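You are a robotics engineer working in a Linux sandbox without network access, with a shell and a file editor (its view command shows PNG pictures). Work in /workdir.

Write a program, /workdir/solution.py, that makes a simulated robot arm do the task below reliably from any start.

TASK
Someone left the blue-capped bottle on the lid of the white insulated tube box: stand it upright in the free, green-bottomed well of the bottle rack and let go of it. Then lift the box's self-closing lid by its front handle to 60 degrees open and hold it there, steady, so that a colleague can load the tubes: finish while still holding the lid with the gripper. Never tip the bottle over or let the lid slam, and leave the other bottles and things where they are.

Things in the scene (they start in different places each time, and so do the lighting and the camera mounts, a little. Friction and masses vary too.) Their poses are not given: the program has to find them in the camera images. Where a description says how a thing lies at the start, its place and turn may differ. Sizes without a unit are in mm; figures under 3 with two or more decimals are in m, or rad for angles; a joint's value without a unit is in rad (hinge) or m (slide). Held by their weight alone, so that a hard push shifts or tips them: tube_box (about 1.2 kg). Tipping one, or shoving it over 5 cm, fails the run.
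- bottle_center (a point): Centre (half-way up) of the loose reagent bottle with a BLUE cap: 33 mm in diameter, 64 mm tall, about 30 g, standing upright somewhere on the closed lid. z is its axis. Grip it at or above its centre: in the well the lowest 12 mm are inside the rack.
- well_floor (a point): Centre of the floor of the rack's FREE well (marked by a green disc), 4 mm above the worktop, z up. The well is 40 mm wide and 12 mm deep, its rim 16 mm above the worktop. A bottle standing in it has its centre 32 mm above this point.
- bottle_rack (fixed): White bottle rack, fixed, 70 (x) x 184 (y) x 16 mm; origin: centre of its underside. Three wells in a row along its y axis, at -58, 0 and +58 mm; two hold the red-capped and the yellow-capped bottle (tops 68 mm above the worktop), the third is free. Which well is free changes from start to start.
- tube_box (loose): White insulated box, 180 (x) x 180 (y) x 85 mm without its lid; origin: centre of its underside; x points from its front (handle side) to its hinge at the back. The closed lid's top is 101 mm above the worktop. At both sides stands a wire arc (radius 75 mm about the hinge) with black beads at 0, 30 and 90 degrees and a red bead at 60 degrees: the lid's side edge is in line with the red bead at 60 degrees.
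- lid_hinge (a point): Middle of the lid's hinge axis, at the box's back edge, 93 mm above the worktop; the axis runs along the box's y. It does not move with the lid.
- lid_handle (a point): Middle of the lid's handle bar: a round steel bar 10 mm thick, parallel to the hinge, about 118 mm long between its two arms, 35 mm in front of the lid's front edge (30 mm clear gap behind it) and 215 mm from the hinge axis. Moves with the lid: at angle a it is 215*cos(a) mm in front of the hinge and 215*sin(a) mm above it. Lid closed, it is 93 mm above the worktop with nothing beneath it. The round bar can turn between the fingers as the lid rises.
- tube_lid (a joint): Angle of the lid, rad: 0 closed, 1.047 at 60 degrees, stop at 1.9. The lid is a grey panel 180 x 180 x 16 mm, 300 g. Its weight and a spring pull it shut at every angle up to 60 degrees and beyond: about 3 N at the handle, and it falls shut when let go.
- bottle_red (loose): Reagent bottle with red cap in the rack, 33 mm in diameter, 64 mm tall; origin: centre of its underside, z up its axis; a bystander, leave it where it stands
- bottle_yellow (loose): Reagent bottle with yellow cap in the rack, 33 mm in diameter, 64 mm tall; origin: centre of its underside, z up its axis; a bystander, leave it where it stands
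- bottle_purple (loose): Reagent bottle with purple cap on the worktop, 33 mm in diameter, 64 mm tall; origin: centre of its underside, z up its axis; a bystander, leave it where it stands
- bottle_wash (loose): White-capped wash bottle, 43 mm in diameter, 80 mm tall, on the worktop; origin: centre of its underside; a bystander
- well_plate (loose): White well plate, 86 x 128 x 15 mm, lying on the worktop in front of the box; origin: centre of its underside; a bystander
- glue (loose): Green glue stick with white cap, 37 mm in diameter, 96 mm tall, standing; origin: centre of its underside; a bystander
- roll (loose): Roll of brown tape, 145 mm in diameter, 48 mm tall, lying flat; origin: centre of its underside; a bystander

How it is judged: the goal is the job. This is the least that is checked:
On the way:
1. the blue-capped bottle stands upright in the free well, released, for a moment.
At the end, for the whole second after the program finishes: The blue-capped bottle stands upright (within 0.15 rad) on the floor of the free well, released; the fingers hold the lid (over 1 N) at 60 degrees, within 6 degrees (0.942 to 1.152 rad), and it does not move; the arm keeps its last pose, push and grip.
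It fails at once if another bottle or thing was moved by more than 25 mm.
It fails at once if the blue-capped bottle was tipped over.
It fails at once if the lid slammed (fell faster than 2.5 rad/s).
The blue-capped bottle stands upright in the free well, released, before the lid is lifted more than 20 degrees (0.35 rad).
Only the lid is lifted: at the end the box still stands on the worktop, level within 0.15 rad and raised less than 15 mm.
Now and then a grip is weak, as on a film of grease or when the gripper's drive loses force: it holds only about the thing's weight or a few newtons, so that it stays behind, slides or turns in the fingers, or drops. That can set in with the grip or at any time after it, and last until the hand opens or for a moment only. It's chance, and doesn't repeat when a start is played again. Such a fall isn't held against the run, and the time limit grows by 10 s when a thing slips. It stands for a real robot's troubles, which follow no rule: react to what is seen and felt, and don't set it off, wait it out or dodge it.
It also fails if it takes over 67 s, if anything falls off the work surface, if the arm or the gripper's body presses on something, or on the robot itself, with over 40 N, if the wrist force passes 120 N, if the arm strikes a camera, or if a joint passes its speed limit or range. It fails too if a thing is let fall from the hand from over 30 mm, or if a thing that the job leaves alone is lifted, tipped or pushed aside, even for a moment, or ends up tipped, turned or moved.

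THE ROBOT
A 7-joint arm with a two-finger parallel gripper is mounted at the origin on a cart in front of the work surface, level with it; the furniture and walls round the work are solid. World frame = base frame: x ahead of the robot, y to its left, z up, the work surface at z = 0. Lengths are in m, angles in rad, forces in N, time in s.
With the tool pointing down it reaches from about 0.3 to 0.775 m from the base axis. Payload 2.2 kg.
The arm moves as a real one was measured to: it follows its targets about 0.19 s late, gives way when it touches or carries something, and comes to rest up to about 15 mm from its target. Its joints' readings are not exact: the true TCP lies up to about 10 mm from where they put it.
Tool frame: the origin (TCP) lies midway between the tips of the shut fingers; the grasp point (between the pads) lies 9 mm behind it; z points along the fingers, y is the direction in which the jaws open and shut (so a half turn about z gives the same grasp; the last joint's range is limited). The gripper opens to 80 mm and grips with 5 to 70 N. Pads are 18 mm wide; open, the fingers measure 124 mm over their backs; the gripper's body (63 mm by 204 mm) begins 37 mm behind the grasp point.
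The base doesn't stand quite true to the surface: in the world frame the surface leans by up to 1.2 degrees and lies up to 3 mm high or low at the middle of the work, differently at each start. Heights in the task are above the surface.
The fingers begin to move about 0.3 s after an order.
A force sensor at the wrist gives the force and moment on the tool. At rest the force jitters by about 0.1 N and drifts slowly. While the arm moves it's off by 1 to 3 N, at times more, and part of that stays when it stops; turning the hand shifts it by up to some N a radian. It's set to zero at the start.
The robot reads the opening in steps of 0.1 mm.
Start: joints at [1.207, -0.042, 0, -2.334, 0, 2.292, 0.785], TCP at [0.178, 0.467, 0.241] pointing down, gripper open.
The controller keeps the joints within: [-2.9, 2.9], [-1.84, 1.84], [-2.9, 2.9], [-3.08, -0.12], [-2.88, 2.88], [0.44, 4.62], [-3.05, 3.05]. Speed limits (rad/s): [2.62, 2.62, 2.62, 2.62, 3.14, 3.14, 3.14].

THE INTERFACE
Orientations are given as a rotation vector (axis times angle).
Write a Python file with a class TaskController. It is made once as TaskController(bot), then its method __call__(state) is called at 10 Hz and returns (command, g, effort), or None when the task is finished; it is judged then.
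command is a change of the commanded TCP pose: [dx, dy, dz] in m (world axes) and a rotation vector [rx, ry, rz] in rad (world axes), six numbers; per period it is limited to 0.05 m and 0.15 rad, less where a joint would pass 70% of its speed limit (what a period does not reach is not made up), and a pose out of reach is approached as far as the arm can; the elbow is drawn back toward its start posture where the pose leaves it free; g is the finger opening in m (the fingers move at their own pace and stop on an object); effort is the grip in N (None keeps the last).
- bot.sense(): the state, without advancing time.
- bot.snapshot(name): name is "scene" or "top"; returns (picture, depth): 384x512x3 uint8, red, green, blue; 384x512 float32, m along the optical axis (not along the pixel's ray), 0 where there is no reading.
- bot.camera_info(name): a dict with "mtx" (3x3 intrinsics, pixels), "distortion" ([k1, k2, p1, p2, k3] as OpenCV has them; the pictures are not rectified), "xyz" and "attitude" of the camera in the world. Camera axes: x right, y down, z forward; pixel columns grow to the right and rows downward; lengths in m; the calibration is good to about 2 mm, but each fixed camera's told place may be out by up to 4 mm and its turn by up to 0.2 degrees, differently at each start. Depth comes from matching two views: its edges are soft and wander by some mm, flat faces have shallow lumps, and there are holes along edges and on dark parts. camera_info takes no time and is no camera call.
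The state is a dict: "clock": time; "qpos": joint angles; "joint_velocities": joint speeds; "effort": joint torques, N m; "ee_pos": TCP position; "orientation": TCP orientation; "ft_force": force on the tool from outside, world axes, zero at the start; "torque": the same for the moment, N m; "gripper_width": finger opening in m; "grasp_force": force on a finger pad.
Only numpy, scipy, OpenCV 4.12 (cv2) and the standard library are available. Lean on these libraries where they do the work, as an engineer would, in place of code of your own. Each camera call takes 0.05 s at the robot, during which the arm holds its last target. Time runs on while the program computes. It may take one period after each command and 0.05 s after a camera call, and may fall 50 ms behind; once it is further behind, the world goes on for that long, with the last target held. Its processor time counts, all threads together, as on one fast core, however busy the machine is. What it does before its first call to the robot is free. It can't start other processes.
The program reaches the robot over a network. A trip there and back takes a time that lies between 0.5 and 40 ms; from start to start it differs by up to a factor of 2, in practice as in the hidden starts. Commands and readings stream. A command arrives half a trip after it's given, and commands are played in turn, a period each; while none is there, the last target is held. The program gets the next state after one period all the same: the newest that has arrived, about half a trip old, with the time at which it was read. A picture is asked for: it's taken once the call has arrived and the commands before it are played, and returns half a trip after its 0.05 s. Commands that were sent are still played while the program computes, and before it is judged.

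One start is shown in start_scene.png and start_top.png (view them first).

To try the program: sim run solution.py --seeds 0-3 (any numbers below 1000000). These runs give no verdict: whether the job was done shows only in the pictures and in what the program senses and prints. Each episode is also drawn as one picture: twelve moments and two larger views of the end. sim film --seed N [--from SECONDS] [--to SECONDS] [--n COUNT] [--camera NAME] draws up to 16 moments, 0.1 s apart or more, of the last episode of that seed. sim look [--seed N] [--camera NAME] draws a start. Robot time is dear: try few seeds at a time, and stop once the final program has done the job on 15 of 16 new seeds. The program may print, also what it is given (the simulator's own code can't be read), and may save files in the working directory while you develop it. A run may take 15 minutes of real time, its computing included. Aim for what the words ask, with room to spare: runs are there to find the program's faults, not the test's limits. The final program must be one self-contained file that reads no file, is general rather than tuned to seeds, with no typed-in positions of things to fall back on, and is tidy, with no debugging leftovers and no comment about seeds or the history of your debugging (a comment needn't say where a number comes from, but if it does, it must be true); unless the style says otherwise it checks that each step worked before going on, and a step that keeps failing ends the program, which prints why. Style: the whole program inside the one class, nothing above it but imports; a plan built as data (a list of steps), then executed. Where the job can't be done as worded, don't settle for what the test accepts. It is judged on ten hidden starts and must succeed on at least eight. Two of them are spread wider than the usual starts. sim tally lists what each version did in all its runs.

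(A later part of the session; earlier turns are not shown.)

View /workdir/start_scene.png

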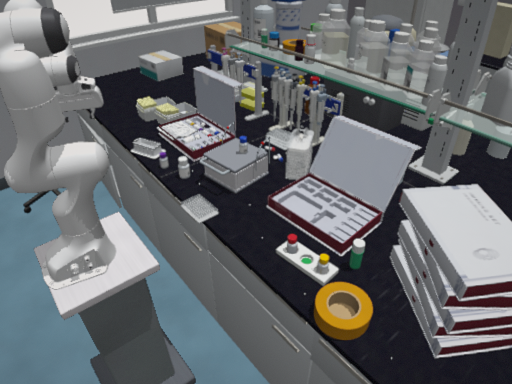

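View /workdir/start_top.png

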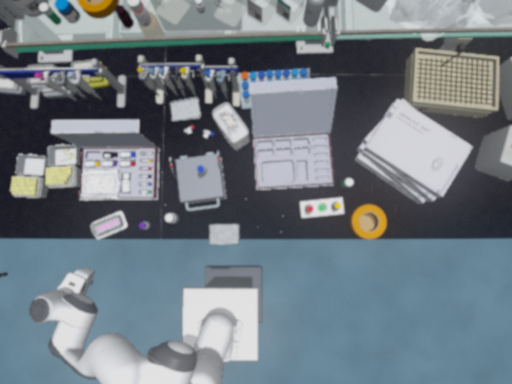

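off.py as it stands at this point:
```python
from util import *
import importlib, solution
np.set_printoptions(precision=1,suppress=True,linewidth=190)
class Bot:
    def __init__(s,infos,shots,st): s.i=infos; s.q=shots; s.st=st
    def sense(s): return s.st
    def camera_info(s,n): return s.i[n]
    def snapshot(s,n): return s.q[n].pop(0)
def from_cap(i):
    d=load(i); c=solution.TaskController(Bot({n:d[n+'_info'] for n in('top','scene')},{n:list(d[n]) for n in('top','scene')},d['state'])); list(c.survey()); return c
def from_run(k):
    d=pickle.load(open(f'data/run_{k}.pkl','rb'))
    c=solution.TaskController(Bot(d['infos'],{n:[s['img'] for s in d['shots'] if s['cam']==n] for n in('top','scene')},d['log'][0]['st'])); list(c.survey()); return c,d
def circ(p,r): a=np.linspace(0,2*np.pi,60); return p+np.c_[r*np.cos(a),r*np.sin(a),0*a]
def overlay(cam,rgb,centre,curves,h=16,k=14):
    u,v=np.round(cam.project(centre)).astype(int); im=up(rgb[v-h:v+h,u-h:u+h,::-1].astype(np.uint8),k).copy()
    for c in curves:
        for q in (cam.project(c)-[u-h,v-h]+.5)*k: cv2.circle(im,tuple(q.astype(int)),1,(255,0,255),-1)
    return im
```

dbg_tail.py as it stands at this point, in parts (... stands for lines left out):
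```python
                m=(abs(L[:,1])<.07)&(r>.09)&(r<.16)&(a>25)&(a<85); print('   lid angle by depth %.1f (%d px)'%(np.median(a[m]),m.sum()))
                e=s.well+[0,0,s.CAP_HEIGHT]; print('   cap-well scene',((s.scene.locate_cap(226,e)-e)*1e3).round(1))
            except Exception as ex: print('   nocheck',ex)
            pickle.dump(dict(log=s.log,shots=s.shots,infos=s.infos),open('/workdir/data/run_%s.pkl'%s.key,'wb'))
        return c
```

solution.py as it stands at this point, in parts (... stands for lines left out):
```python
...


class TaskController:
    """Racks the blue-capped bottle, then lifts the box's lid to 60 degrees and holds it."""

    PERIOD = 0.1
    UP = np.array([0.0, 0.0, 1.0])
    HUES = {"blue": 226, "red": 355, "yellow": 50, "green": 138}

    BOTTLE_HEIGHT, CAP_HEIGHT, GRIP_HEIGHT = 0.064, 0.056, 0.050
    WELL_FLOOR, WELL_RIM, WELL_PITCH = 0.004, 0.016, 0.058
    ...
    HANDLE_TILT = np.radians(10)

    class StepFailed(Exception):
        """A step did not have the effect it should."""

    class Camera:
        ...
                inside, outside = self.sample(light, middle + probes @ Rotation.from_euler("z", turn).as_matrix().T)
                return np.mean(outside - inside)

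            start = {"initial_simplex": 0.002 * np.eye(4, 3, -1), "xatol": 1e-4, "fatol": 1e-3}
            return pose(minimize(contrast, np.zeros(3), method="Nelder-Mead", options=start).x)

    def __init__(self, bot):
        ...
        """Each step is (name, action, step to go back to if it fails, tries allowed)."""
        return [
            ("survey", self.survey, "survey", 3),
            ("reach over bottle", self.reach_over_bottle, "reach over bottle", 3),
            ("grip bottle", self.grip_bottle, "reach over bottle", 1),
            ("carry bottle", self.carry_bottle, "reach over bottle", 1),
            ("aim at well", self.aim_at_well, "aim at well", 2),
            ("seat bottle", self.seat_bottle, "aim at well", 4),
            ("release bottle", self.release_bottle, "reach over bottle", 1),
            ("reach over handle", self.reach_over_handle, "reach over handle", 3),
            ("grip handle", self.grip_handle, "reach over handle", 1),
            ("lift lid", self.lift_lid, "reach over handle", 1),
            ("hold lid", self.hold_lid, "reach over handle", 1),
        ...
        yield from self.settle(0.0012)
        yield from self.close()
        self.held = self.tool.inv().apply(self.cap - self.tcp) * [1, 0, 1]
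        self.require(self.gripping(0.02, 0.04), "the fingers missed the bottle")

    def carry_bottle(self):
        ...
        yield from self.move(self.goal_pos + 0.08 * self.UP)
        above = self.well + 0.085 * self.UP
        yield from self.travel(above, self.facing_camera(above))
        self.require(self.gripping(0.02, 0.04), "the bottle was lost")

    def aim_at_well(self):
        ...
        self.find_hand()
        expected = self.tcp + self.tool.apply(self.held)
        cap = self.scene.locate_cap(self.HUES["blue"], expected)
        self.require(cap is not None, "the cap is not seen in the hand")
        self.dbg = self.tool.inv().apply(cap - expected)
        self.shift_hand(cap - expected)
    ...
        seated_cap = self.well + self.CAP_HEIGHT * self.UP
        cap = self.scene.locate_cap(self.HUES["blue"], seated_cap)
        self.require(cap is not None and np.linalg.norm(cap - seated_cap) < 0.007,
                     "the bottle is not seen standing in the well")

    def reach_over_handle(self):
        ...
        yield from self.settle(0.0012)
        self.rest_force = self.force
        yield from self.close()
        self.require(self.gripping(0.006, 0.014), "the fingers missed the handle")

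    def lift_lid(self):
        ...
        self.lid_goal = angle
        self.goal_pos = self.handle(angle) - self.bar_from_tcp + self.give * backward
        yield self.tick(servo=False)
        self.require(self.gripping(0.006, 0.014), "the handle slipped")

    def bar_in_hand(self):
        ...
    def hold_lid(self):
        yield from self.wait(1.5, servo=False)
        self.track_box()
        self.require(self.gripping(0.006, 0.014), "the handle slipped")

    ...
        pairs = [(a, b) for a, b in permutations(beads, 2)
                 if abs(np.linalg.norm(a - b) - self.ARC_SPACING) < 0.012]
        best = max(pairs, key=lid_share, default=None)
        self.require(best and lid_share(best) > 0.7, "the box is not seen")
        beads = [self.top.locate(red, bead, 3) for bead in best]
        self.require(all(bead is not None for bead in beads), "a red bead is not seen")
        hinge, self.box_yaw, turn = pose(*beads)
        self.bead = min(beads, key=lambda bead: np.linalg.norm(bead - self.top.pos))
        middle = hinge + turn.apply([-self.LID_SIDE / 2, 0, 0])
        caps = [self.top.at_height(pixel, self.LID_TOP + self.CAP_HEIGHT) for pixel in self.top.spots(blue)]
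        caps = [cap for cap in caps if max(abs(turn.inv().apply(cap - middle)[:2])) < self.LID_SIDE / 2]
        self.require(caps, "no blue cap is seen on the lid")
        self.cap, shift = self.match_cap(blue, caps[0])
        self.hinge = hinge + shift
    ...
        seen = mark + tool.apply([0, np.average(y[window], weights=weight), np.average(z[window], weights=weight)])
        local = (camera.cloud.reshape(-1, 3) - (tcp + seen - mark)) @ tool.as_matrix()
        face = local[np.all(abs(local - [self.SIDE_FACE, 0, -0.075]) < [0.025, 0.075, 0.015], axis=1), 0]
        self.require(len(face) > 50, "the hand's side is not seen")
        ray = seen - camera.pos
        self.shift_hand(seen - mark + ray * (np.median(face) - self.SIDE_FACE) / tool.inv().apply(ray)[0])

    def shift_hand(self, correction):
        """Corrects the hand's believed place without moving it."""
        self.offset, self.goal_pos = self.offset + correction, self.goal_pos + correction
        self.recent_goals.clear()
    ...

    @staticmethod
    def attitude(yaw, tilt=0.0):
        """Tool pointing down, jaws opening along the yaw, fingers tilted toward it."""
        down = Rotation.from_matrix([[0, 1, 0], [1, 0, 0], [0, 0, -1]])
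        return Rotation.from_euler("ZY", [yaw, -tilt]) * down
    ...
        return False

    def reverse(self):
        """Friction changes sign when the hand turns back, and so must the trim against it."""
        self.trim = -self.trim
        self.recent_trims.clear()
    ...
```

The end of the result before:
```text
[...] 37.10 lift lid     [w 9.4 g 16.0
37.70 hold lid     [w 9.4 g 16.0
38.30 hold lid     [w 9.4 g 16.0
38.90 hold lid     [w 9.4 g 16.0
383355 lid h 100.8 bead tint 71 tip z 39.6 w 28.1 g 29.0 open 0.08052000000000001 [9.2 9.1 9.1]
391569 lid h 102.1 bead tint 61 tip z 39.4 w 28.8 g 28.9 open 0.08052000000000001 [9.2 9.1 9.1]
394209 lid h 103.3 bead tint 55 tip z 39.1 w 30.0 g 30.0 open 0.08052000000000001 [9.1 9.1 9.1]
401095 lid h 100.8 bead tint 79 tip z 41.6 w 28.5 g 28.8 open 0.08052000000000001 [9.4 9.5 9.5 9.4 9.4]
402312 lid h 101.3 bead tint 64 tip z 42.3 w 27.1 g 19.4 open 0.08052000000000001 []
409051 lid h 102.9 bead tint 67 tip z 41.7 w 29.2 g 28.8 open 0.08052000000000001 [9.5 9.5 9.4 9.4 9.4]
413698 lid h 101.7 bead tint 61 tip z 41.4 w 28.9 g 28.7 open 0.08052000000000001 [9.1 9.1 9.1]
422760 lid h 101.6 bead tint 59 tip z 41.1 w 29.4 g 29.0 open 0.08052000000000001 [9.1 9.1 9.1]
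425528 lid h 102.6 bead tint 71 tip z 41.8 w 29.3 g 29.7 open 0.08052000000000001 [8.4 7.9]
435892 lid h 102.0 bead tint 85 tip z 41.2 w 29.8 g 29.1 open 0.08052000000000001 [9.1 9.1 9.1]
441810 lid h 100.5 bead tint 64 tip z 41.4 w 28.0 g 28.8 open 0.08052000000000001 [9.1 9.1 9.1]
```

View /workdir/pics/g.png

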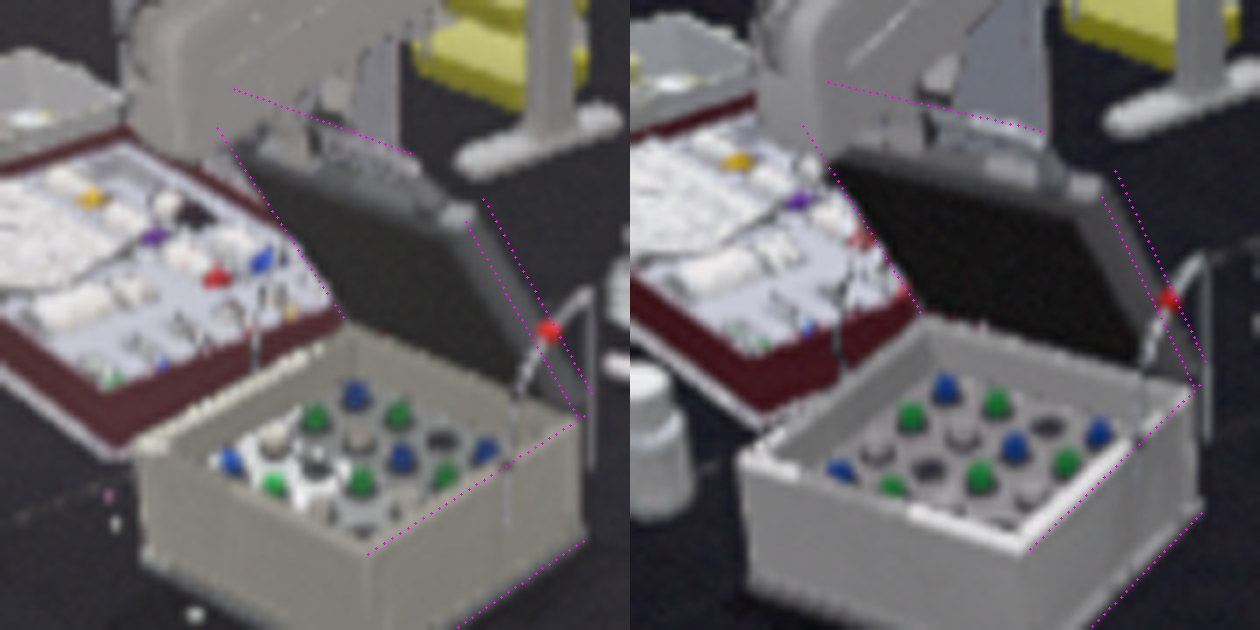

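```bash
cd /workdir; cp solution.py v1.py; cat > solution.py <<'E'
from collections import Counter, deque
from itertools import permutations, product
from types import SimpleNamespace

import cv2
import numpy as np
from scipy import ndimage
from scipy.optimize import least_squares, minimize
from scipy.spatial.transform import Rotation


class TaskController:
    """Racks the blue-capped bottle, then lifts the box's lid to 60 degrees and holds it.

    All places are in the bench frame: the world as the scene camera sees it, levelled so that the
    worktop is z = 0. The same camera measures the hand before each fine move, so that neither its
    own calibration error nor the arm's enters the distance between the hand and a thing.
    """

    PERIOD = 0.1
    UP = np.array([0.0, 0.0, 1.0])
    BLUE, RED, YELLOW, GREEN = 226, 355, 50, 138  # hues in degrees

    # The things. CAP_HEIGHT is that of the cap's centre above the bottle's base.
    BOTTLE_HEIGHT, BOTTLE_RADIUS, CAP_HEIGHT = 0.064, 0.0165, 0.056
    WELL_FLOOR, WELL_RIM, WELL_PITCH, RACK_SIZE = 0.004, 0.016, 0.058, (0.070, 0.184)
    LID_TOP, LID_SIDE, HINGE_HEIGHT, HANDLE_RADIUS = 0.101, 0.180, 0.093, 0.215
    ARC_RADIUS, ARC_SPACING, OPEN_ANGLE = 0.075, 0.194, np.radians(60)

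    # The hand, in the tool frame: the dark patch on its side, and the x of its flat side.
    MARK, MARK_SIZE, SIDE_FACE = np.array([-0.0326, 0.0583, -0.132]), (0.030, 0.021), -0.0181

    # The grips. The fingertips reach below the bottle's shoulder, since its taper would squeeze it
    # out. The bar is held lightly, since it has to turn between the pads.
    TIP_HEIGHT, BOTTLE_OPENING, BOTTLE_EFFORT = 0.031, 0.052, 30.0
    BAR_DEPTH, BAR_OPENING, BAR_EFFORT, HANDLE_TILT = 0.013, 0.025, 16.0, np.radians(10)
    LID_SAG = np.radians(1)  # the loaded hand hangs a little lower than the joints show
    TRAVEL_HEIGHT = 0.215

    # Where to aim again after landing on the well's rim, in the bench's x and y.
    SEARCH = 0.003 * np.array([[0, 0, 0], [0, 0, 0], [-1, -1, 0], [1, 1, 0], [-1, 1, 0], [1, -1, 0]])

    class StepFailed(Exception):
        """A step did not have the effect it should."""

    class Camera:
        """One RGB-D camera and its latest picture."""

        def __init__(self, bot, name):
            info = bot.camera_info(name)
            self.bot, self.name = bot, name
            self.mtx, self.distortion = info["mtx"], info["distortion"]
            self.pos, self.rot = np.array(info["xyz"]), Rotation.from_rotvec(info["attitude"])
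            self.depth_scale = 1.0
            self.rays = self.unproject(np.mgrid[:384, :512][::-1].reshape(2, -1).T)

        def unproject(self, pixels):
            pixels = np.asarray(pixels, float).reshape(-1, 1, 2)
            xy = cv2.undistortPoints(pixels, self.mtx, self.distortion).reshape(-1, 2)
            return np.c_[xy, np.ones(len(xy))]

        def project(self, points):
            local = self.rot.inv().apply(np.reshape(points, (-1, 3)) - self.pos)
            pixels = cv2.projectPoints(local, np.zeros(3), np.zeros(3), self.mtx, self.distortion)[0]
            return pixels.reshape(np.shape(points)[:-1] + (2,))

        def at_height(self, pixel, z):
            ray = self.rot.apply(self.unproject(pixel)[0])
            return self.pos + ray * (z - self.pos[2]) / ray[2]

        def away(self, point):
            """The level unit vector from the camera toward a point."""
            sight = (point - self.pos) * [1, 1, 0]
            return sight / np.linalg.norm(sight)

        def plumb(self, seen, point):
            """The place on the line of sight through `seen` that is straight above or below `point`."""
            away = self.away(point)
            return self.pos + (seen - self.pos) * ((point - self.pos) @ away) / ((seen - self.pos) @ away)

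        def capture(self, frames):
            """Averages some pictures; the cloud is NaN where there is no depth."""
            pictures, depths = zip(*(self.bot.snapshot(self.name) for _ in range(frames)))
            self.rgb = np.mean(pictures, axis=0, dtype=np.float32)
            self.hsv = cv2.cvtColor(self.rgb, cv2.COLOR_RGB2HSV)
            depth = np.where(np.min(depths, axis=0) > 0, np.mean(depths, axis=0), np.nan)
            local = self.rays * (depth.reshape(-1, 1) * self.depth_scale)
            self.cloud = (local @ self.rot.as_matrix().T + self.pos).reshape(384, 512, 3)

        def level(self):
            """Fits the dark worktop and makes it z = 0 from now on. Returns the turn and its pivot."""
            self.capture(2)
            x, y, z = self.cloud.transpose(2, 0, 1)
            near = (abs(z) < 0.035) & (x > 0.3) & (np.hypot(x, y) < 0.85)
            brightness = self.hsv[..., 2].astype(np.uint8)
            dark = brightness < 0.8 * cv2.threshold(brightness[near], 0, 255, cv2.THRESH_OTSU)[0]
            points = self.cloud[ndimage.binary_erosion(near & dark, np.ones((3, 3)))][::3]
            pivot = points.mean(axis=0) * [1, 1, 0]
            design = np.c_[(points - pivot)[:, :2], np.ones(len(points))]
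            plane = least_squares(lambda k: design @ k - points[:, 2], np.zeros(3),
                                  lambda k: design, loss="cauchy", f_scale=0.003).x
            turn = Rotation.align_vectors([0, 0, 1], [-plane[0], -plane[1], 1])[0]
            self.pos, self.rot = pivot + turn.apply(self.pos - pivot), turn * self.rot
            self.depth_scale = self.pos[2] / (self.pos[2] - plane[2])
            return turn, pivot

        def sample(self, image, points, method=cv2.INTER_CUBIC):
            """The image's values at a two-dimensional array of points."""
            return cv2.remap(image.astype(np.float32), self.project(points).astype(np.float32), None, method)

        def heights(self, points):
            return self.sample(self.cloud[..., 2], np.reshape(points, (1, -1, 3)), cv2.INTER_NEAREST)[0]

        def tint(self, hue):
            """How strongly each pixel shows a hue."""
            off_hue = abs((self.hsv[..., 0] - hue + 180) % 360 - 180)
            return self.hsv[..., 1] * self.hsv[..., 2] * (off_hue < 22)

        def spots(self, hue, z):
            """The places, taken to be at height z, at which a hue peaks."""
            tint = cv2.GaussianBlur(self.tint(hue), (0, 0), 0.8)
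            peaks = (tint == cv2.dilate(tint, np.ones((7, 7)))) & (tint > 30)
            return [self.at_height(pixel, z) for pixel in np.argwhere(peaks)[:, ::-1]]

        def locate(self, hue, point):
            """The centre of the blob of a hue within a few pixels of a point, at its height, or None."""
            zoom, half, reach = 4, 12, 4
            pixel = self.project(point)
            crop = cv2.getRectSubPix(self.tint(hue), (2 * half + 1, 2 * half + 1), tuple(pixel))
            crop = cv2.resize(crop, None, fx=zoom, fy=zoom, interpolation=cv2.INTER_CUBIC)
            rows, columns = (np.indices(crop.shape) + 0.5) / zoom - 0.5 - half
            nearby = np.where(np.hypot(rows, columns) < reach, crop, 0)
            if nearby.max() < 40:
                return None
            labels, _ = ndimage.label(crop > 0.45 * nearby.max())
            blob = labels == labels.flat[nearby.argmax()]
            return self.at_height(pixel + [columns[blob].mean(), rows[blob].mean()], point[2])

        def locate_cap(self, hue, centre):
            """An upright cap's centre, at the height given, or None.

            It is taken from the cap's lower rim, which stays in view when the hand holds the bottle.
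            """
            radius, half_height, step = 0.014, 0.008, 0.001
            away = self.away(centre)
            axes = np.array([away, [-away[1], away[0], 0]])
            grid = np.moveaxis(np.mgrid[-0.05:0.045:step, -0.032:0.032:step], 0, -1)
            patch = self.sample(self.tint(hue), centre - [0, 0, half_height] + grid @ axes)
            labels, _ = ndimage.label(patch > 50)
            votes = np.bincount(labels[np.linalg.norm(grid, axis=2) < 0.022], minlength=2)[1:]
            if votes.max() * step ** 2 < radius ** 2:
                return None
            cap = labels == 1 + votes.argmax()
            lower = grid[..., 0] < grid[cap][:, 0].min() + 1.3 * radius
            edge = 0.5 * np.percentile(patch[cap & lower], 60)
            cap = ndimage.binary_dilation(cap, iterations=2) & (patch > edge)
            across = grid[cap & lower][:, 1].mean()
            columns = np.flatnonzero((abs(grid[0, :, 1] - across) < 0.6 * radius) & cap.any(axis=0))
            if not len(columns):
                return None
            rim = grid[cap.argmax(axis=0)[columns], columns]
            along = np.mean(rim[:, 0] - step / 2 + np.sqrt(radius ** 2 - (rim[:, 1] - across) ** 2))
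            return centre + np.array([along, across]) @ axes

        def fit_rectangle(self, centre, yaw, size):
            """Refines the centre and yaw of a bright level rectangle from its edges."""
            light = (self.rgb.mean(axis=2) / 255) ** 2
            run = np.tile(np.linspace(-0.8, 0.8, 25), 4)[:, None]
            normals = np.repeat([[1, 0, 0], [0, 1, 0], [-1, 0, 0], [0, -1, 0]], 25, axis=0)
            outline = (normals + run * normals[:, [1, 0, 2]]) * [size[0] / 2, size[1] / 2, 0]
            probes = np.array([outline - 0.002 * normals, outline + 0.002 * normals])

            def pose(change):
                return centre + [change[0], change[1], 0], yaw + change[2] / size[1]

            def cost(change):
                middle, turn = pose(change)
                points = middle + probes @ Rotation.from_euler("z", turn).as_matrix().T
                inside, outside = self.sample(light, points)
                return np.mean(outside - inside)

            options = {"initial_simplex": 0.002 * np.eye(4, 3, -1), "xatol": 1e-4, "fatol": 1e-3}
            return pose(minimize(cost, np.zeros(3), method="Nelder-Mead", options=options).x)

    def __init__(self, bot):
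        self.bot, self.state = bot, bot.sense()
        self.top, self.scene = self.Camera(bot, "top"), self.Camera(bot, "scene")
        self.top.level()
        self.lean, self.pivot = self.scene.level()
        self.offset = np.zeros(3)  # from where the joints put the hand to where it is seen
        self.sent_pos = np.array(self.state["ee_pos"])
        self.sent_rot = Rotation.from_rotvec(self.state["orientation"])
        self.goal_pos, self.goal_rot = self.lookout = self.tcp, self.tool
        self.trim, self.recent_trims, self.recent_goals = np.zeros(6), deque(maxlen=3), deque(maxlen=5)
        self.opening, self.effort = self.BOTTLE_OPENING, self.BOTTLE_EFFORT
        self.commands = self.execute(self.build_plan())

    def __call__(self, state):
        self.state = state
        return next(self.commands, None)

    # ---- The plan ----

    def build_plan(self):
        """The steps in order, each with the step to go back to if it fails and its number of tries."""
        steps = [
            ("survey", self.survey, "survey", 3),
            ("find bottle", self.find_bottle, "find bottle", 3),
            ("reach over bottle", self.reach_over_bottle, "reach over bottle", 3),
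            ("grip bottle", self.grip_bottle, "find bottle", 3),
            ("try grip", self.try_grip, "find bottle", 3),
            ("carry bottle", self.carry_bottle, "find bottle", 3),
            ("aim at well", self.aim_at_well, "carry bottle", 3),
            ("seat bottle", self.seat_bottle, "aim at well", len(self.SEARCH)),
            ("release bottle", self.release_bottle, "find bottle", 2),
            ("reach over handle", self.reach_over_handle, "reach over handle", 3),
            ("grip handle", self.grip_handle, "reach over handle", 3),
            ("lift lid", self.lift_lid, "reach over handle", 3),
            ("set lid's angle", self.set_lid_angle, "set lid's angle", 3),
        ]
        return [SimpleNamespace(name=name, action=action, fallback=fallback, tries=tries)
                for name, action, fallback, tries in steps]

    def execute(self, plan):
        """Runs the steps. A step may name another fallback as the second argument of its failure."""
        names = [step.name for step in plan]
        self.failures, index = Counter(), 0
        while index < len(plan):
            step = plan[index]
            try:
                yield from step.action()
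                index += 1
            except self.StepFailed as failure:
                reason, fallback = failure.args
                self.failures[step.name] += 1
                print(f"{self.state['clock']:.1f} s: '{step.name}' failed: {reason}.")
                if self.failures[step.name] >= step.tries:
                    print(f"Stopping: '{step.name}' failed {step.tries} times.")
                    return
                index = names.index(fallback or step.fallback)
        print(f"Done: the bottle is racked and the lid is held at {np.degrees(self.lid_angle()):.0f} degrees.")

    def require(self, condition, reason, fallback=None):
        if not condition:
            raise self.StepFailed(reason, fallback)

    # ---- Steps with the bottle ----

    def survey(self):
        yield self.tick()
        self.top.capture(3)
        self.scene.capture(3)
        hinge, cap = self.find_box()
        row = self.find_row()
        self.register(hinge, cap, row)
        self.map_obstacles(row)

    def find_bottle(self):
        """Looks for the bottle, wherever it now stands, with the arm out of the cameras' way."""
        self.opening = self.BOTTLE_OPENING
        yield from self.travel(*self.lookout, speed=0.3)
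        yield from self.rest()
        self.top.capture(2)
        self.scene.capture(2)
        tint = self.top.tint(self.BLUE)
        for spot in self.top.spots(self.BLUE, 0.0):
            pixel = self.top.project(spot)
            column, row = np.round(pixel).astype(int)
            heights = self.top.cloud[row - 1:row + 2, column - 1:column + 2, 2]
            if tint[row, column] - self.other_blue[row, column] > 70 and np.isfinite(heights).any():
                self.cap = self.measure_standing_cap(self.top.at_height(pixel, np.nanmax(heights)))
                if self.cap is not None:
                    return
        self.require(False, "the bottle is not seen standing upright within reach")

    def reach_over_bottle(self):
        above = np.r_[self.cap[:2], self.TRAVEL_HEIGHT]
        yield from self.travel(above, self.facing_camera(above))
        yield from self.find_hand()

    def grip_bottle(self):
        grip = self.cap + (self.TIP_HEIGHT - self.CAP_HEIGHT) * self.UP
        self.effort = self.BOTTLE_EFFORT
        yield from self.approach(grip, self.clear_attitude(grip))
        yield from self.close()
        self.held = self.tool.inv().apply(self.cap - self.tcp) * [1, 0, 1]  # the cap, in the tool frame
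        self.require(self.holds_bottle(), "the fingers missed the bottle")

    def try_grip(self):
        """Lifts a little. If the bottle slides, the fingers close in on its taper: it is set down."""
        width, height = self.state["gripper_width"], self.tcp[2]
        self.reverse()
        yield from self.move(self.goal_pos + 0.02 * self.UP, speed=0.03)
        yield from self.wait(0.2)
        slid = self.state["gripper_width"] < width - 0.001
        if slid:
            self.reverse()
            if self.holds_bottle():
                yield from self.press_down(height)
            yield from self.let_go(self.BOTTLE_OPENING)
        self.require(not slid, "the bottle slid in the fingers")

    def carry_bottle(self):
        for command in self.travel(*self.aiming_pose()):
            self.require(self.holds_bottle(), "the bottle was lost")
            yield command

    def aim_at_well(self):
        """Just over the well, measures where the held cap really is."""
        yield from self.move(*self.aiming_pose())
        yield from self.find_hand()
        self.require(self.holds_bottle(), "the bottle was lost", "find bottle")
        expected = self.tcp + self.tool.apply(self.held)
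        cap = self.scene.locate_cap(self.BLUE, expected)
        self.require(cap is not None, "the cap is not seen in the hand")
        if (cap - expected) @ self.scene.away(expected) < -0.003:  # it has slid down
            cap = self.scene.plumb(cap, expected)
            self.held[2] += expected[2] - cap[2]
        self.shift_hand((cap - expected) * [1, 1, 0])

    def seat_bottle(self):
        seated_cap = self.well + self.CAP_HEIGHT * self.UP
        attitude = self.clear_attitude(seated_cap + self.held[2] * self.UP)
        seated = seated_cap - attitude.apply(self.held) + self.SEARCH[self.failures["seat bottle"]]
        yield from self.move(seated + 0.024 * self.UP, attitude)
        yield from self.settle(0.0008, 2.0)
        yield from self.press_down(seated[2] - 0.006)
        self.require(self.holds_bottle(), "the bottle was lost", "find bottle")
        self.scene.capture(1)
        cap = self.scene.locate_cap(self.BLUE, seated_cap)
        looks_high = cap is not None and (cap - seated_cap) @ self.scene.away(cap) > 0.008
        on_rim = looks_high or self.tcp[2] - seated[2] > 0.006
        if on_rim:
            self.held[2] = self.tcp[2] - self.WELL_RIM - self.CAP_HEIGHT
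            self.reverse()
        self.require(not on_rim, "the bottle landed on the well's rim")

    def release_bottle(self):
        yield from self.let_go(self.BOTTLE_OPENING)
        self.scene.capture(1)
        seated_cap = self.well + self.CAP_HEIGHT * self.UP
        cap = self.scene.locate_cap(self.BLUE, seated_cap)
        self.require(cap is not None and np.linalg.norm(cap - seated_cap) < 0.007,
                     "the bottle is not seen standing in the well")

    # ---- Steps with the lid ----

    def reach_over_handle(self):
        above = self.handle(0) + 0.09 * self.UP
        self.opening, self.effort = self.BAR_OPENING, self.BAR_EFFORT
        yield from self.travel(above, self.facing_camera(above))
        yield from self.find_hand()
        self.track_box()

    def grip_handle(self):
        attitude = self.attitude(self.box_yaw, self.HANDLE_TILT)
        yield from self.approach(self.handle(0) + self.BAR_DEPTH * attitude.apply(self.UP), attitude)
        self.rest_force = self.force
        yield from self.close()
        gripped = 0.006 < self.state["gripper_width"] < 0.014
        if not gripped:
            yield from self.let_go(self.BAR_OPENING)
        self.require(gripped, "the fingers missed the handle")

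    def lift_lid(self):
        self.reverse()
        self.bar_from_tcp, self.give = self.handle(0) - self.tcp, 0.0
        for share in self.ramp(6.0):
            yield from self.guide_lid(share * (self.OPEN_ANGLE + self.LID_SAG))

    def set_lid_angle(self):
        """Makes up for the arm's giving way under the load, then checks that the lid is still."""
        self.track_box()
        for _ in range(40):
            short = self.OPEN_ANGLE - self.lid_angle()
            if abs(short) < np.radians(0.7):
                break
            yield from self.guide_lid(self.lid_goal + 0.15 * short)
        yield from self.wait(0.7)
        self.track_box()
        before = self.lid_angle()
        yield from self.wait(0.5)
        self.require(self.holds_lid(), "the handle slipped", "reach over handle")
        self.require(abs(self.lid_angle() - before) < np.radians(0.3), "the lid is still moving")
        self.require(abs(self.lid_angle() - self.OPEN_ANGLE) < np.radians(2.5), "the lid is off its angle")

    def guide_lid(self, angle):
        """One period along the handle's arc. The box slides easily, so the pull is kept vertical."""
        backward = self.box_turn.apply([1, 0, 0])
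        self.give = np.clip(self.give + 0.0006 * (self.force - self.rest_force) @ backward, -0.04, 0.04)
        self.lid_goal = angle
        self.goal_pos = self.handle(angle) - self.bar_from_tcp + self.give * backward
        yield self.tick()
        self.require(self.holds_lid(), "the handle slipped", "reach over handle")

    # ---- Seeing ----

    def find_box(self):
        """The top camera's hinge and blue cap: the box is a lid-high square between two red beads."""
        bead_z = self.HINGE_HEIGHT + self.ARC_RADIUS * np.sin(self.OPEN_ANGLE)
        bead_to_hinge = self.ARC_RADIUS * np.array([np.cos(self.OPEN_ANGLE), 0, -np.sin(self.OPEN_ANGLE)])

        def pose(left, right):
            yaw = np.arctan2(right[0] - left[0], left[1] - right[1])
            return (left + right) / 2 + Rotation.from_euler("z", yaw).apply(bead_to_hinge), yaw

        def lid_share(pair):
            return np.mean(abs(self.top.heights(self.lid_points(*pose(*pair))) - self.LID_TOP) < 0.012)

        pairs = [(left, right) for left, right in permutations(self.top.spots(self.RED, bead_z), 2)
                 if abs(np.linalg.norm(left - right) - self.ARC_SPACING) < 0.012]
        best = max(pairs, key=lid_share, default=None)
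        self.require(best and lid_share(best) > 0.7, "the box is not seen")
        beads = [self.top.locate(self.RED, bead) for bead in best]
        self.require(all(bead is not None for bead in beads), "a red bead is not seen")
        self.bead = min(beads, key=lambda bead: np.linalg.norm(bead - self.top.pos))
        hinge, self.box_yaw = pose(*beads)
        caps = [cap for cap in self.top.spots(self.BLUE, self.LID_TOP + self.CAP_HEIGHT)
                if self.over_lid(cap, hinge)]
        self.require(caps, "no blue cap is seen on the lid")
        return hinge, caps[0]

    def find_row(self):
        """The top camera's green disc, red cap and yellow cap: three in a row on a white plate."""
        cap_z = self.WELL_FLOOR + self.CAP_HEIGHT
        reds, yellows = self.top.spots(self.RED, cap_z), self.top.spots(self.YELLOW, cap_z)
        flanks = np.array([[[x, y, 0] for y in np.linspace(-0.08, 0.08, 9)] for x in (-0.027, 0.027)])
        rows = []
        for disc in self.top.spots(self.GREEN, self.WELL_FLOOR):
            nearby = [[cap for cap in caps if np.linalg.norm(cap - disc) < 0.15] for caps in (reds, yellows)]
            for row in product([disc], *nearby):
                centre, yaw, offsets = self.fit_row(row)
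                ideal = [[0, -self.WELL_PITCH], [0, 0], [0, self.WELL_PITCH]]
                if np.allclose(offsets[offsets[:, 1].argsort()], ideal, atol=0.01):
                    points = centre + flanks @ Rotation.from_euler("z", yaw).as_matrix().T
                    rows.append((self.top.sample(self.top.rgb.min(axis=2), points).mean(), row))
        self.require(rows, "the rack with its free well is not seen")
        return max(rows, key=lambda entry: entry[0])[1]

    def fit_row(self, row):
        """The centre and yaw of the rack's top through three wells, and their places on it."""
        points = np.array(row) * [1, 1, 0] + self.WELL_RIM * self.UP
        centre = points.mean(axis=0)
        along = np.linalg.svd(points - centre)[2][0]
        yaw = np.arctan2(-along[0], along[1])
        return centre, yaw, Rotation.from_euler("z", -yaw).apply(points - centre)[:, :2]

    def register(self, hinge, cap, row):
        """Carries the top camera's finds over to the scene camera by the caps that both see."""
        shifts = []
        for hue, centre in zip((self.BLUE, self.RED, self.YELLOW), (cap, *row[1:])):
            from_top, from_scene = self.locate_cap_from_top(hue, centre), self.scene.locate_cap(hue, centre)
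            if from_top is not None and from_scene is not None:
                shifts.append(from_scene - from_top)
        self.require(len(shifts) >= 2, "the caps are not seen by both cameras")
        self.shift = np.median(shifts, axis=0)

        heights = self.scene.heights(self.lid_points(hinge + self.shift, self.box_yaw)) - self.LID_TOP
        on_lid = abs(heights) < 0.01
        self.require(on_lid.mean() > 0.3, "the scene camera does not see the lid")
        self.hinge = hinge + self.shift + np.median(heights[on_lid]) * self.UP

        centre, yaw, offsets = self.fit_row(row)
        centre, yaw = self.scene.fit_rectangle(centre + self.shift, yaw, self.RACK_SIZE)
        slot = round(offsets[0, 1] / self.WELL_PITCH) * self.WELL_PITCH
        self.well = centre + Rotation.from_euler("z", yaw).apply([0, slot, self.WELL_FLOOR - self.WELL_RIM])
        self.require(np.linalg.norm(self.well - row[0] - self.shift) < 0.01, "the cameras disagree on the well")

        column, line = np.round(self.top.project(cap)).astype(int)
        self.other_blue = cv2.circle(cv2.dilate(self.top.tint(self.BLUE), np.ones((3, 3))),
                                     (int(column), int(line)), 9, 0, -1)

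    def map_obstacles(self, row):
        """Points on all that stands on the bench, with the thin things that depth misses added."""
        points = self.top.cloud.reshape(-1, 3) + self.shift
        self.terrain = points[np.isfinite(points[:, 2])]
        circle = np.linspace(0, 2 * np.pi, 64)
        quarter = circle[:17]
        arcs = [self.hinge + self.box_turn.apply(
            np.c_[-self.ARC_RADIUS * np.cos(quarter), 0 * quarter + side, self.ARC_RADIUS * np.sin(quarter)])
            for side in (-self.ARC_SPACING / 2, self.ARC_SPACING / 2)]
        ring = self.BOTTLE_RADIUS * np.c_[np.cos(circle), np.sin(circle), 0 * circle]
        tops = [cap + self.shift + (self.BOTTLE_HEIGHT - self.CAP_HEIGHT) * self.UP + ring for cap in row[1:]]
        self.obstacles = np.vstack([self.terrain[self.terrain[:, 2] > 0.025] + 0.005 * self.UP, *arcs, *tops])

    def locate_cap_from_top(self, hue, centre):
        lift = 0.003 * self.UP  # from above, mostly the cap's top shows
        seen = self.top.locate(hue, centre + lift)
        return None if seen is None else seen - lift

    def measure_standing_cap(self, rough):
        """The blue cap's centre from both cameras, or None unless its bottle stands within reach."""
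        on_lid = self.over_lid(rough + self.shift, self.hinge) and rough[2] > self.LID_TOP
        support = self.hinge[2] + self.LID_TOP - self.HINGE_HEIGHT
        if on_lid:
            if rough[2] < support + self.CAP_HEIGHT - 0.015:
                return None
            rough = self.top.at_height(self.top.project(rough), support + self.CAP_HEIGHT)
        cap = self.locate_cap_from_top(self.BLUE, rough)
        if cap is None or not 0.3 < np.hypot(*cap[:2]) < 0.775:
            return None
        cap = cap + self.shift
        seen = self.scene.locate_cap(self.BLUE, cap)
        if on_lid:
            return seen if seen is not None and np.linalg.norm(seen - cap) < 0.006 else cap
        if seen is not None:
            cap = self.scene.plumb(seen, cap)
        under = self.terrain[np.linalg.norm((self.terrain - cap)[:, :2], axis=1) < 0.012, 2]
        support = np.median(under) if len(under) else 0.0
        return cap if abs(cap[2] - support - self.CAP_HEIGHT) < 0.015 else None

    def track_box(self):
        """Follows any slide of the box by the bead nearest to the top camera, if that is in view."""
        self.top.capture(1)
        bead = self.top.locate(self.RED, self.bead)
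        if bead is not None:
            self.hinge, self.bead = self.hinge + bead - self.bead, bead

    def find_hand(self):
        """Measures the hand: its dark patch gives the line of sight, its flat side the distance."""
        yield from self.rest()
        self.scene.capture(2)
        self.state = self.bot.sense()
        axes, step = self.tool.as_matrix(), 0.002
        mark = self.tcp + axes @ self.MARK
        z, y = np.mgrid[-0.04:0.041:step, -0.044:0.045:step]
        patch = self.scene.sample(self.scene.rgb.mean(axis=2), mark + np.stack([0 * y, y, z], axis=-1) @ axes.T)
        template = np.zeros([round(length / step) for length in self.MARK_SIZE[::-1]], np.float32)
        template = np.pad(template, 3, constant_values=1)
        _, score, _, (left, top) = cv2.minMaxLoc(cv2.matchTemplate(patch, template, cv2.TM_CCOEFF_NORMED))
        self.require(score > 0.6, "the hand's patch is not seen")
        window = np.s_[top:top + template.shape[0], left:left + template.shape[1]]
        dark, light = np.percentile(patch[window], [15, 75])
        weight = np.clip(1.5 - 2 * (patch[window] - dark) / (light - dark), 0, 1)
        shift = axes @ [0, np.average(y[window], weights=weight), np.average(z[window], weights=weight)]

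        local = (self.scene.cloud.reshape(-1, 3) - self.tcp - shift) @ axes
        face = local[np.all(abs(local - [self.SIDE_FACE, 0, -0.075]) < [0.025, 0.075, 0.015], axis=1), 0]
        self.require(len(face) > 50, "the hand's side is not seen")
        sight = mark + shift - self.scene.pos
        self.shift_hand(shift + sight * (np.median(face) - self.SIDE_FACE) / (sight @ axes[:, 0]))

    def shift_hand(self, correction):
        """Corrects the hand's believed place without moving it."""
        self.offset, self.goal_pos = self.offset + correction, self.goal_pos + correction
        self.recent_goals.clear()

    # ---- Feeling ----

    @property
    def tcp(self):
        return self.pivot + self.lean.apply(self.state["ee_pos"] - self.pivot) + self.offset

    @property
    def tool(self):
        return self.lean * Rotation.from_rotvec(self.state["orientation"])

    @property
    def force(self):
        return np.array(self.state["ft_force"])

    def holds_bottle(self):
        return 0.02 < self.state["gripper_width"] < 0.04

    def holds_lid(self):
        """The bar is between the pads, or at least its load still hangs on the wrist."""
        return self.state["gripper_width"] > 0.004 or (self.force - self.rest_force)[2] < -2.5

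    def lid_angle(self):
        """The raised lid's angle: the bar is where the tool's axis cuts the handle's arc."""
        tip, back = self.box_turn.inv().apply([self.tcp - self.hinge, -self.tool.apply(self.UP)])[:, [0, 2]]
        depth = np.roots([back @ back, 2 * tip @ back, tip @ tip - self.HANDLE_RADIUS ** 2]).real.max()
        x, z = tip + depth * back
        return np.arctan2(z, -x) - self.LID_SAG

    # ---- Geometry ----

    @property
    def box_turn(self):
        return Rotation.from_euler("z", self.box_yaw)

    def handle(self, angle):
        return self.hinge + self.box_turn.apply([-np.cos(angle), 0, np.sin(angle)]) * self.HANDLE_RADIUS

    def lid_points(self, hinge, yaw):
        """A grid of points on the closed lid's top."""
        span = np.linspace(-0.4, 0.4, 21) * self.LID_SIDE
        grid = np.array(list(product(span - self.LID_SIDE / 2, span, [self.LID_TOP - self.HINGE_HEIGHT])))
        return hinge + Rotation.from_euler("z", yaw).apply(grid)

    def over_lid(self, point, hinge):
        x, y, _ = self.box_turn.inv().apply(point - hinge)
        return -self.LID_SIDE < x < 0 and abs(y) < self.LID_SIDE / 2

    @staticmethod
    def attitude(yaw, tilt=0.0):
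        """Tool pointing down, jaws opening along the yaw, fingers tilted toward it."""
        down = Rotation.from_matrix([[0, 1, 0], [1, 0, 0], [0, 0, -1]])
        return Rotation.from_euler("ZY", [yaw, -tilt]) * down

    def facing_camera(self, point, turn=0.0):
        """The downward attitude that shows the hand's side to the scene camera, plus a turn."""
        x, y, _ = self.scene.away(point)
        return self.attitude(np.arctan2(y, x) - np.pi / 2 + turn)

    def aiming_pose(self):
        above = self.well + 0.08 * self.UP
        return above, self.facing_camera(above)

    def clear_attitude(self, tcp):
        """Of the attitudes with room round the open hand, the one nearest to facing the camera."""
        distance = np.linalg.norm((self.obstacles - tcp)[:, :2], axis=1)
        points = self.obstacles[(distance > 0.03) & (distance < 0.16)] - tcp
        fingers, body = (0.011, self.BOTTLE_OPENING / 2 + 0.02, 0.0), (0.032, 0.104, -0.046)

        def merit(turn):
            local = self.facing_camera(tcp, turn).inv().apply(points)
            local[:, :2] = abs(local[:, :2])
            room = min((local - corner).max(axis=1).min(initial=0.014) for corner in (fingers, body))
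            return room - 0.003 * abs(turn)

        return self.facing_camera(tcp, max(np.radians(np.arange(-60, 61, 10)), key=merit))

    # ---- Moving ----

    def error(self):
        return np.r_[self.goal_pos - self.tcp, (self.goal_rot * self.tool.inv()).as_rotvec()]

    def tick(self, servo=False):
        """One period's command toward the goal pose.

        With servo, a trim is integrated against the joints' friction. It leaves out the steps that
        the late arm has yet to show, and the error along the way of travel, which is only lag.
        """
        self.recent_goals.append(self.goal_pos)
        step = 0.5 * (self.error() - sum(self.recent_trims)) * servo
        heading = self.goal_pos - self.recent_goals[0]
        if heading.any():
            step[:3] -= heading * (heading @ step[:3]) / (heading @ heading)
        limit = np.repeat([0.015, 0.06], 3)
        trim = np.clip(self.trim + step, -limit, limit)
        self.recent_trims.append(trim - self.trim)
        self.trim = trim
        pos = self.pivot + self.lean.inv().apply(self.goal_pos + trim[:3] - self.offset - self.pivot)
        rot = self.lean.inv() * Rotation.from_rotvec(trim[3:]) * self.goal_rot
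        command = np.r_[pos - self.sent_pos, (rot * self.sent_rot.inv()).as_rotvec()]
        self.sent_pos, self.sent_rot = pos, rot
        return command, self.opening, self.effort

    def reverse(self):
        """Friction changes sign when the hand turns back, and so must the trim against it."""
        self.trim = -self.trim
        self.recent_trims.clear()

    def ramp(self, seconds):
        """A smooth rise from 0 to 1, a value per period."""
        t = np.linspace(0, 1, max(1, round(seconds / self.PERIOD)) + 1)[1:]
        return t * t * (3 - 2 * t)

    def wait(self, seconds):
        for _ in range(round(seconds / self.PERIOD)):
            yield self.tick()

    def rest(self):
        """Waits, a second at most, for the hand to stand still."""
        for _ in range(10):
            before = self.tcp
            yield self.tick()
            if np.linalg.norm(self.tcp - before) < 0.0004:
                return

    def move(self, pos, rot=None, speed=0.15):
        """A straight, smooth move at a mean speed; a slow one is steered back onto its line."""
        start, start_rot = self.goal_pos, self.goal_rot
        turn = np.zeros(3) if rot is None else (rot * start_rot.inv()).as_rotvec()
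        distance = np.linalg.norm(pos - start)
        acceleration, turn_speed = 0.8, 0.7
        seconds = max(distance / speed, np.sqrt(6 * distance / acceleration), np.linalg.norm(turn) / turn_speed)
        for share in self.ramp(seconds):
            self.goal_pos = start + share * (pos - start)
            self.goal_rot = Rotation.from_rotvec(share * turn) * start_rot
            yield self.tick(servo=speed < 0.05)
        if seconds > self.PERIOD:
            yield from self.wait(0.2)

    def travel(self, pos, rot, speed=0.22):
        """Up, across and down."""
        if np.linalg.norm((pos - self.goal_pos)[:2]) > 0.02:
            height = max(self.TRAVEL_HEIGHT, pos[2])
            if self.goal_pos[2] < self.TRAVEL_HEIGHT - 0.005:
                yield from self.move(np.r_[self.goal_pos[:2], self.TRAVEL_HEIGHT])
            yield from self.move(np.r_[pos[:2], height], rot, speed)
        yield from self.move(pos, rot)

    def settle(self, tolerance, seconds=1.2):
        """Steers onto the goal until the hand stays within the tolerance or the time is up."""
        calm = 0
        for _ in range(round(seconds / self.PERIOD)):
            yield self.tick(servo=True)
            error = self.error()
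            calm = calm + 1 if np.linalg.norm(error[:3] * [1, 1, 0.7]) < tolerance else 0
            if calm == 3:
                return

    def approach(self, pos, rot):
        """Brings the open fingers round a thing along the tool's axis; backs off if they hit it."""
        before = pos - 0.048 * rot.apply(self.UP)
        yield from self.move(before, rot)
        yield from self.settle(0.002)
        rest = self.force
        for command in self.move(pos, speed=0.03):
            yield command
            if np.linalg.norm(self.force - rest) > 5.0:
                self.reverse()
                yield from self.move(before)
                self.require(False, "the fingers hit something")
        yield from self.settle(0.0012)

    def press_down(self, lowest):
        """Lowers the hand slowly until it meets resistance, at most to a height."""
        rest = self.force
        while self.tcp[2] > lowest and self.goal_pos[2] > lowest - 0.012:
            self.goal_pos = self.goal_pos - 0.0013 * self.UP
            yield self.tick(servo=True)
            if (self.force - rest)[2] > 2.5:
                break
        self.goal_pos = np.r_[self.goal_pos[:2], self.tcp[2]]

    def close(self):
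        self.opening = 0.0
        yield from self.wait(0.5)
        for _ in range(10):
            width = self.state["gripper_width"]
            yield self.tick()
            if abs(width - self.state["gripper_width"]) < 0.0003:
                break

    def let_go(self, opening):
        """Opens the fingers and draws them back slowly along the tool's axis."""
        self.opening = opening
        yield from self.wait(0.7)
        self.reverse()
        yield from self.move(self.goal_pos - 0.065 * self.goal_rot.apply(self.UP), speed=0.04)
        yield from self.wait(0.2)
E
cat > dbg_tail.py <<'E'


import pickle, time, warnings
_Base = TaskController
class TaskController(_Base):
    def __init__(s, bot):
        s.log=[]; s.shots=[]; s.stepname='survey'
        s.key='%d'%(abs(bot.camera_info('top')['xyz'][0])*1e6)
        class B:
            def __getattr__(_,k): return getattr(bot,k)
            def snapshot(_,n):
                r=bot.snapshot(n); s.shots.append(dict(cam=n,step=s.stepname,st=s.state,img=r)); return r
        s.infos={n:bot.camera_info(n) for n in('top','scene')}
        _Base.__init__(s,B())
    def build_plan(s):
        mm=lambda v:(np.array(v)*1e3).round(1)
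        def wrap(name,f):
            def g():
                s.stepname=name
                yield from f()
                t='%.1f'%s.state['clock']
                if name=='find bottle': s.bead0=s.bead; print(t,'key',s.key,'cap',mm(s.cap),'hinge',mm(s.hinge),'yaw %.1f'%np.degrees(s.box_yaw),'well',mm(s.well))
                if name=='try grip': print(t,'held',mm(s.held),'w',mm(s.state['gripper_width']),'offset',mm(s.offset))
                if name=='seat bottle': print(t,'resid',mm(s.corr),'cap-seat',mm(s.tcp+s.tool.apply(s.held)-s.well-[0,0,s.CAP_HEIGHT]),'turn %.0f'%np.degrees((s.goal_rot*s.facing_camera(s.well).inv()).as_rotvec()[2]))
                if name=="set lid's angle": print(t,'angle %.1f give %.1f'%(np.degrees(s.lid_angle()),s.give*1e3),'F',(s.force-s.rest_force).round(1),'w',mm(s.state['gripper_width']),'slide',mm(s.bead-s.bead0),'R',mm(np.linalg.norm(s.tcp+s.bar_from_tcp-s.hinge)))
            return g
        plan=_Base.build_plan(s)
        for p in plan: p.action=wrap(p.name,p.action)
        return plan
    def shift_hand(s,c): s.corr=c; _Base.shift_hand(s,c)
    def hook(s,c): return c
    def __call__(s,st):
        try: c=s.hook(_Base.__call__(s,st))
        except Exception:
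            import traceback; print(traceback.format_exc()); c=None
        s.log.append(dict(st=st,step=s.stepname,goal=s.goal_pos,tcp=s.tcp,trim=s.trim.copy(),opening=s.opening))
        if c is None:
            s.stepname='end'; s.scene.capture(1); s.top.capture(1)
            try:
                e=s.well+[0,0,s.CAP_HEIGHT]; print('   cap-well',((s.scene.locate_cap(226,e)-e)*1e3).round(1))
            except Exception as ex: print('   nocheck',ex)
            pickle.dump(dict(log=s.log,shots=s.shots,infos=s.infos,hinge=getattr(s,'hinge',None)),open('/workdir/data/run_%s.pkl'%s.key,'wb'))
        return c
E
mkdir -p data/old; mv data/run_* data/old/
cat > t1.py <<'E'
from off import *
import glob,time,v1
class Cyc(Bot):
    def snapshot(s,n): s.q[n].append(s.q[n].pop(0)); return s.q[n][-1]
for f in sorted(glob.glob('data/old/run_*.pkl')):
    d=pickle.load(open(f,'rb')); mk=lambda:Cyc(d['infos'],{n:[s['img'] for s in d['shots'] if s['cam']==n and s['step']=='survey'] for n in('top','scene')},d['log'][0]['st'])
    o=v1.TaskController(mk()); list(o.survey())
    t=time.process_time(); c=solution.TaskController(mk()); list(c.survey()); list(c.find_bottle()); t=time.process_time()-t
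    tr=lambda p:np.degrees((c.clear_attitude(p)*c.facing_camera(p).inv()).as_rotvec()[2]).round()
    print(f[-10:-4],'cap',(c.cap-o.cap)*1e3,'hinge',(c.hinge-o.hinge)*1e3,'yaw %.1f'%np.degrees(c.box_yaw-o.box_yaw),'well',(c.well-o.well)*1e3,'shift',c.shift*1e3,'%.2f'%t,tr(c.cap-[0,0,.025]),tr(c.well+[0,0,.031]))
E
python3 t1.py
```

```text
383355 cap [ 0.5  0.3 -0.5] hinge [ 1.4  2.5 -0.5] yaw 0.0 well [-0.1 -0.  -0. ] shift [-2.8 -0.8 -0. ] 1.67 0.0 30.0
391569 cap [-0.9 -2.   1.1] hinge [3.6 1.7 1.1] yaw -0.0 well [ 0.2 -0.1 -0. ] shift [ 1.1 -2.9 -0. ] 1.62 0.0 20.0
394209 cap [1.9 3.2 2. ] hinge [2.1 3.6 2. ] yaw 0.1 well [ 0.  -0.2  0. ] shift [-6.2  1.5  0. ] 1.18 -30.0 30.0
401095 cap [-0.1  0.  -0.2] hinge [ 1.5 -2.3 -0.2] yaw -0.0 well [-0.3  0.  -0. ] shift [ 6.7  0.4 -0. ] 1.46 0.0 10.0
402312 cap [-0.3 -0.6  0.3] hinge [-0.7  4.1  0.3] yaw 0.1 well [-0.2 -0.4 -0. ] shift [-4.3 -0.9 -0. ] 1.29 0.0 0.0
409051 cap [-1.6 -2.9  1.9] hinge [ 1.6 -4.1  1.9] yaw -0.0 well [ 0.6 -0.  -0. ] shift [-2.   3.2 -0. ] 1.11 0.0 20.0
413698 cap [-0.6 -0.7  0.7] hinge [0.6 1.7 0.7] yaw -0.0 well [ 0.1 -0.  -0. ] shift [-0.7  2.8 -0. ] 1.39 0.0 0.0
422760 cap [-0.4 -1.   0.6] hinge [ 0.8 -1.7  0.6] yaw 0.1 well [ 0.  -0.1 -0. ] shift [ 4.5  7.  -0. ] 1.71 0.0 40.0
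425528 cap [-1.8 -2.6  1.7] hinge [-0.7 -0.8  1.7] yaw 0.0 well [ 0.2 -0.   0. ] shift [5.7 4.2 0. ] 1.34 0.0 10.0
435892 cap [-1.  -1.6  0.6] hinge [-0.2 -4.4  0.6] yaw -0.1 well [-0.  0.  0.] shift [5.5 3.1 0. ] 1.21 20.0 40.0
441810 cap [ 0.5  0.7 -0.5] hinge [ 0.8  0.  -0.5] yaw 0.1 well [-0.  -0.2 -0. ] shift [ 5.8 -4.9 -0. ] 0.75 0.0 10.0
```

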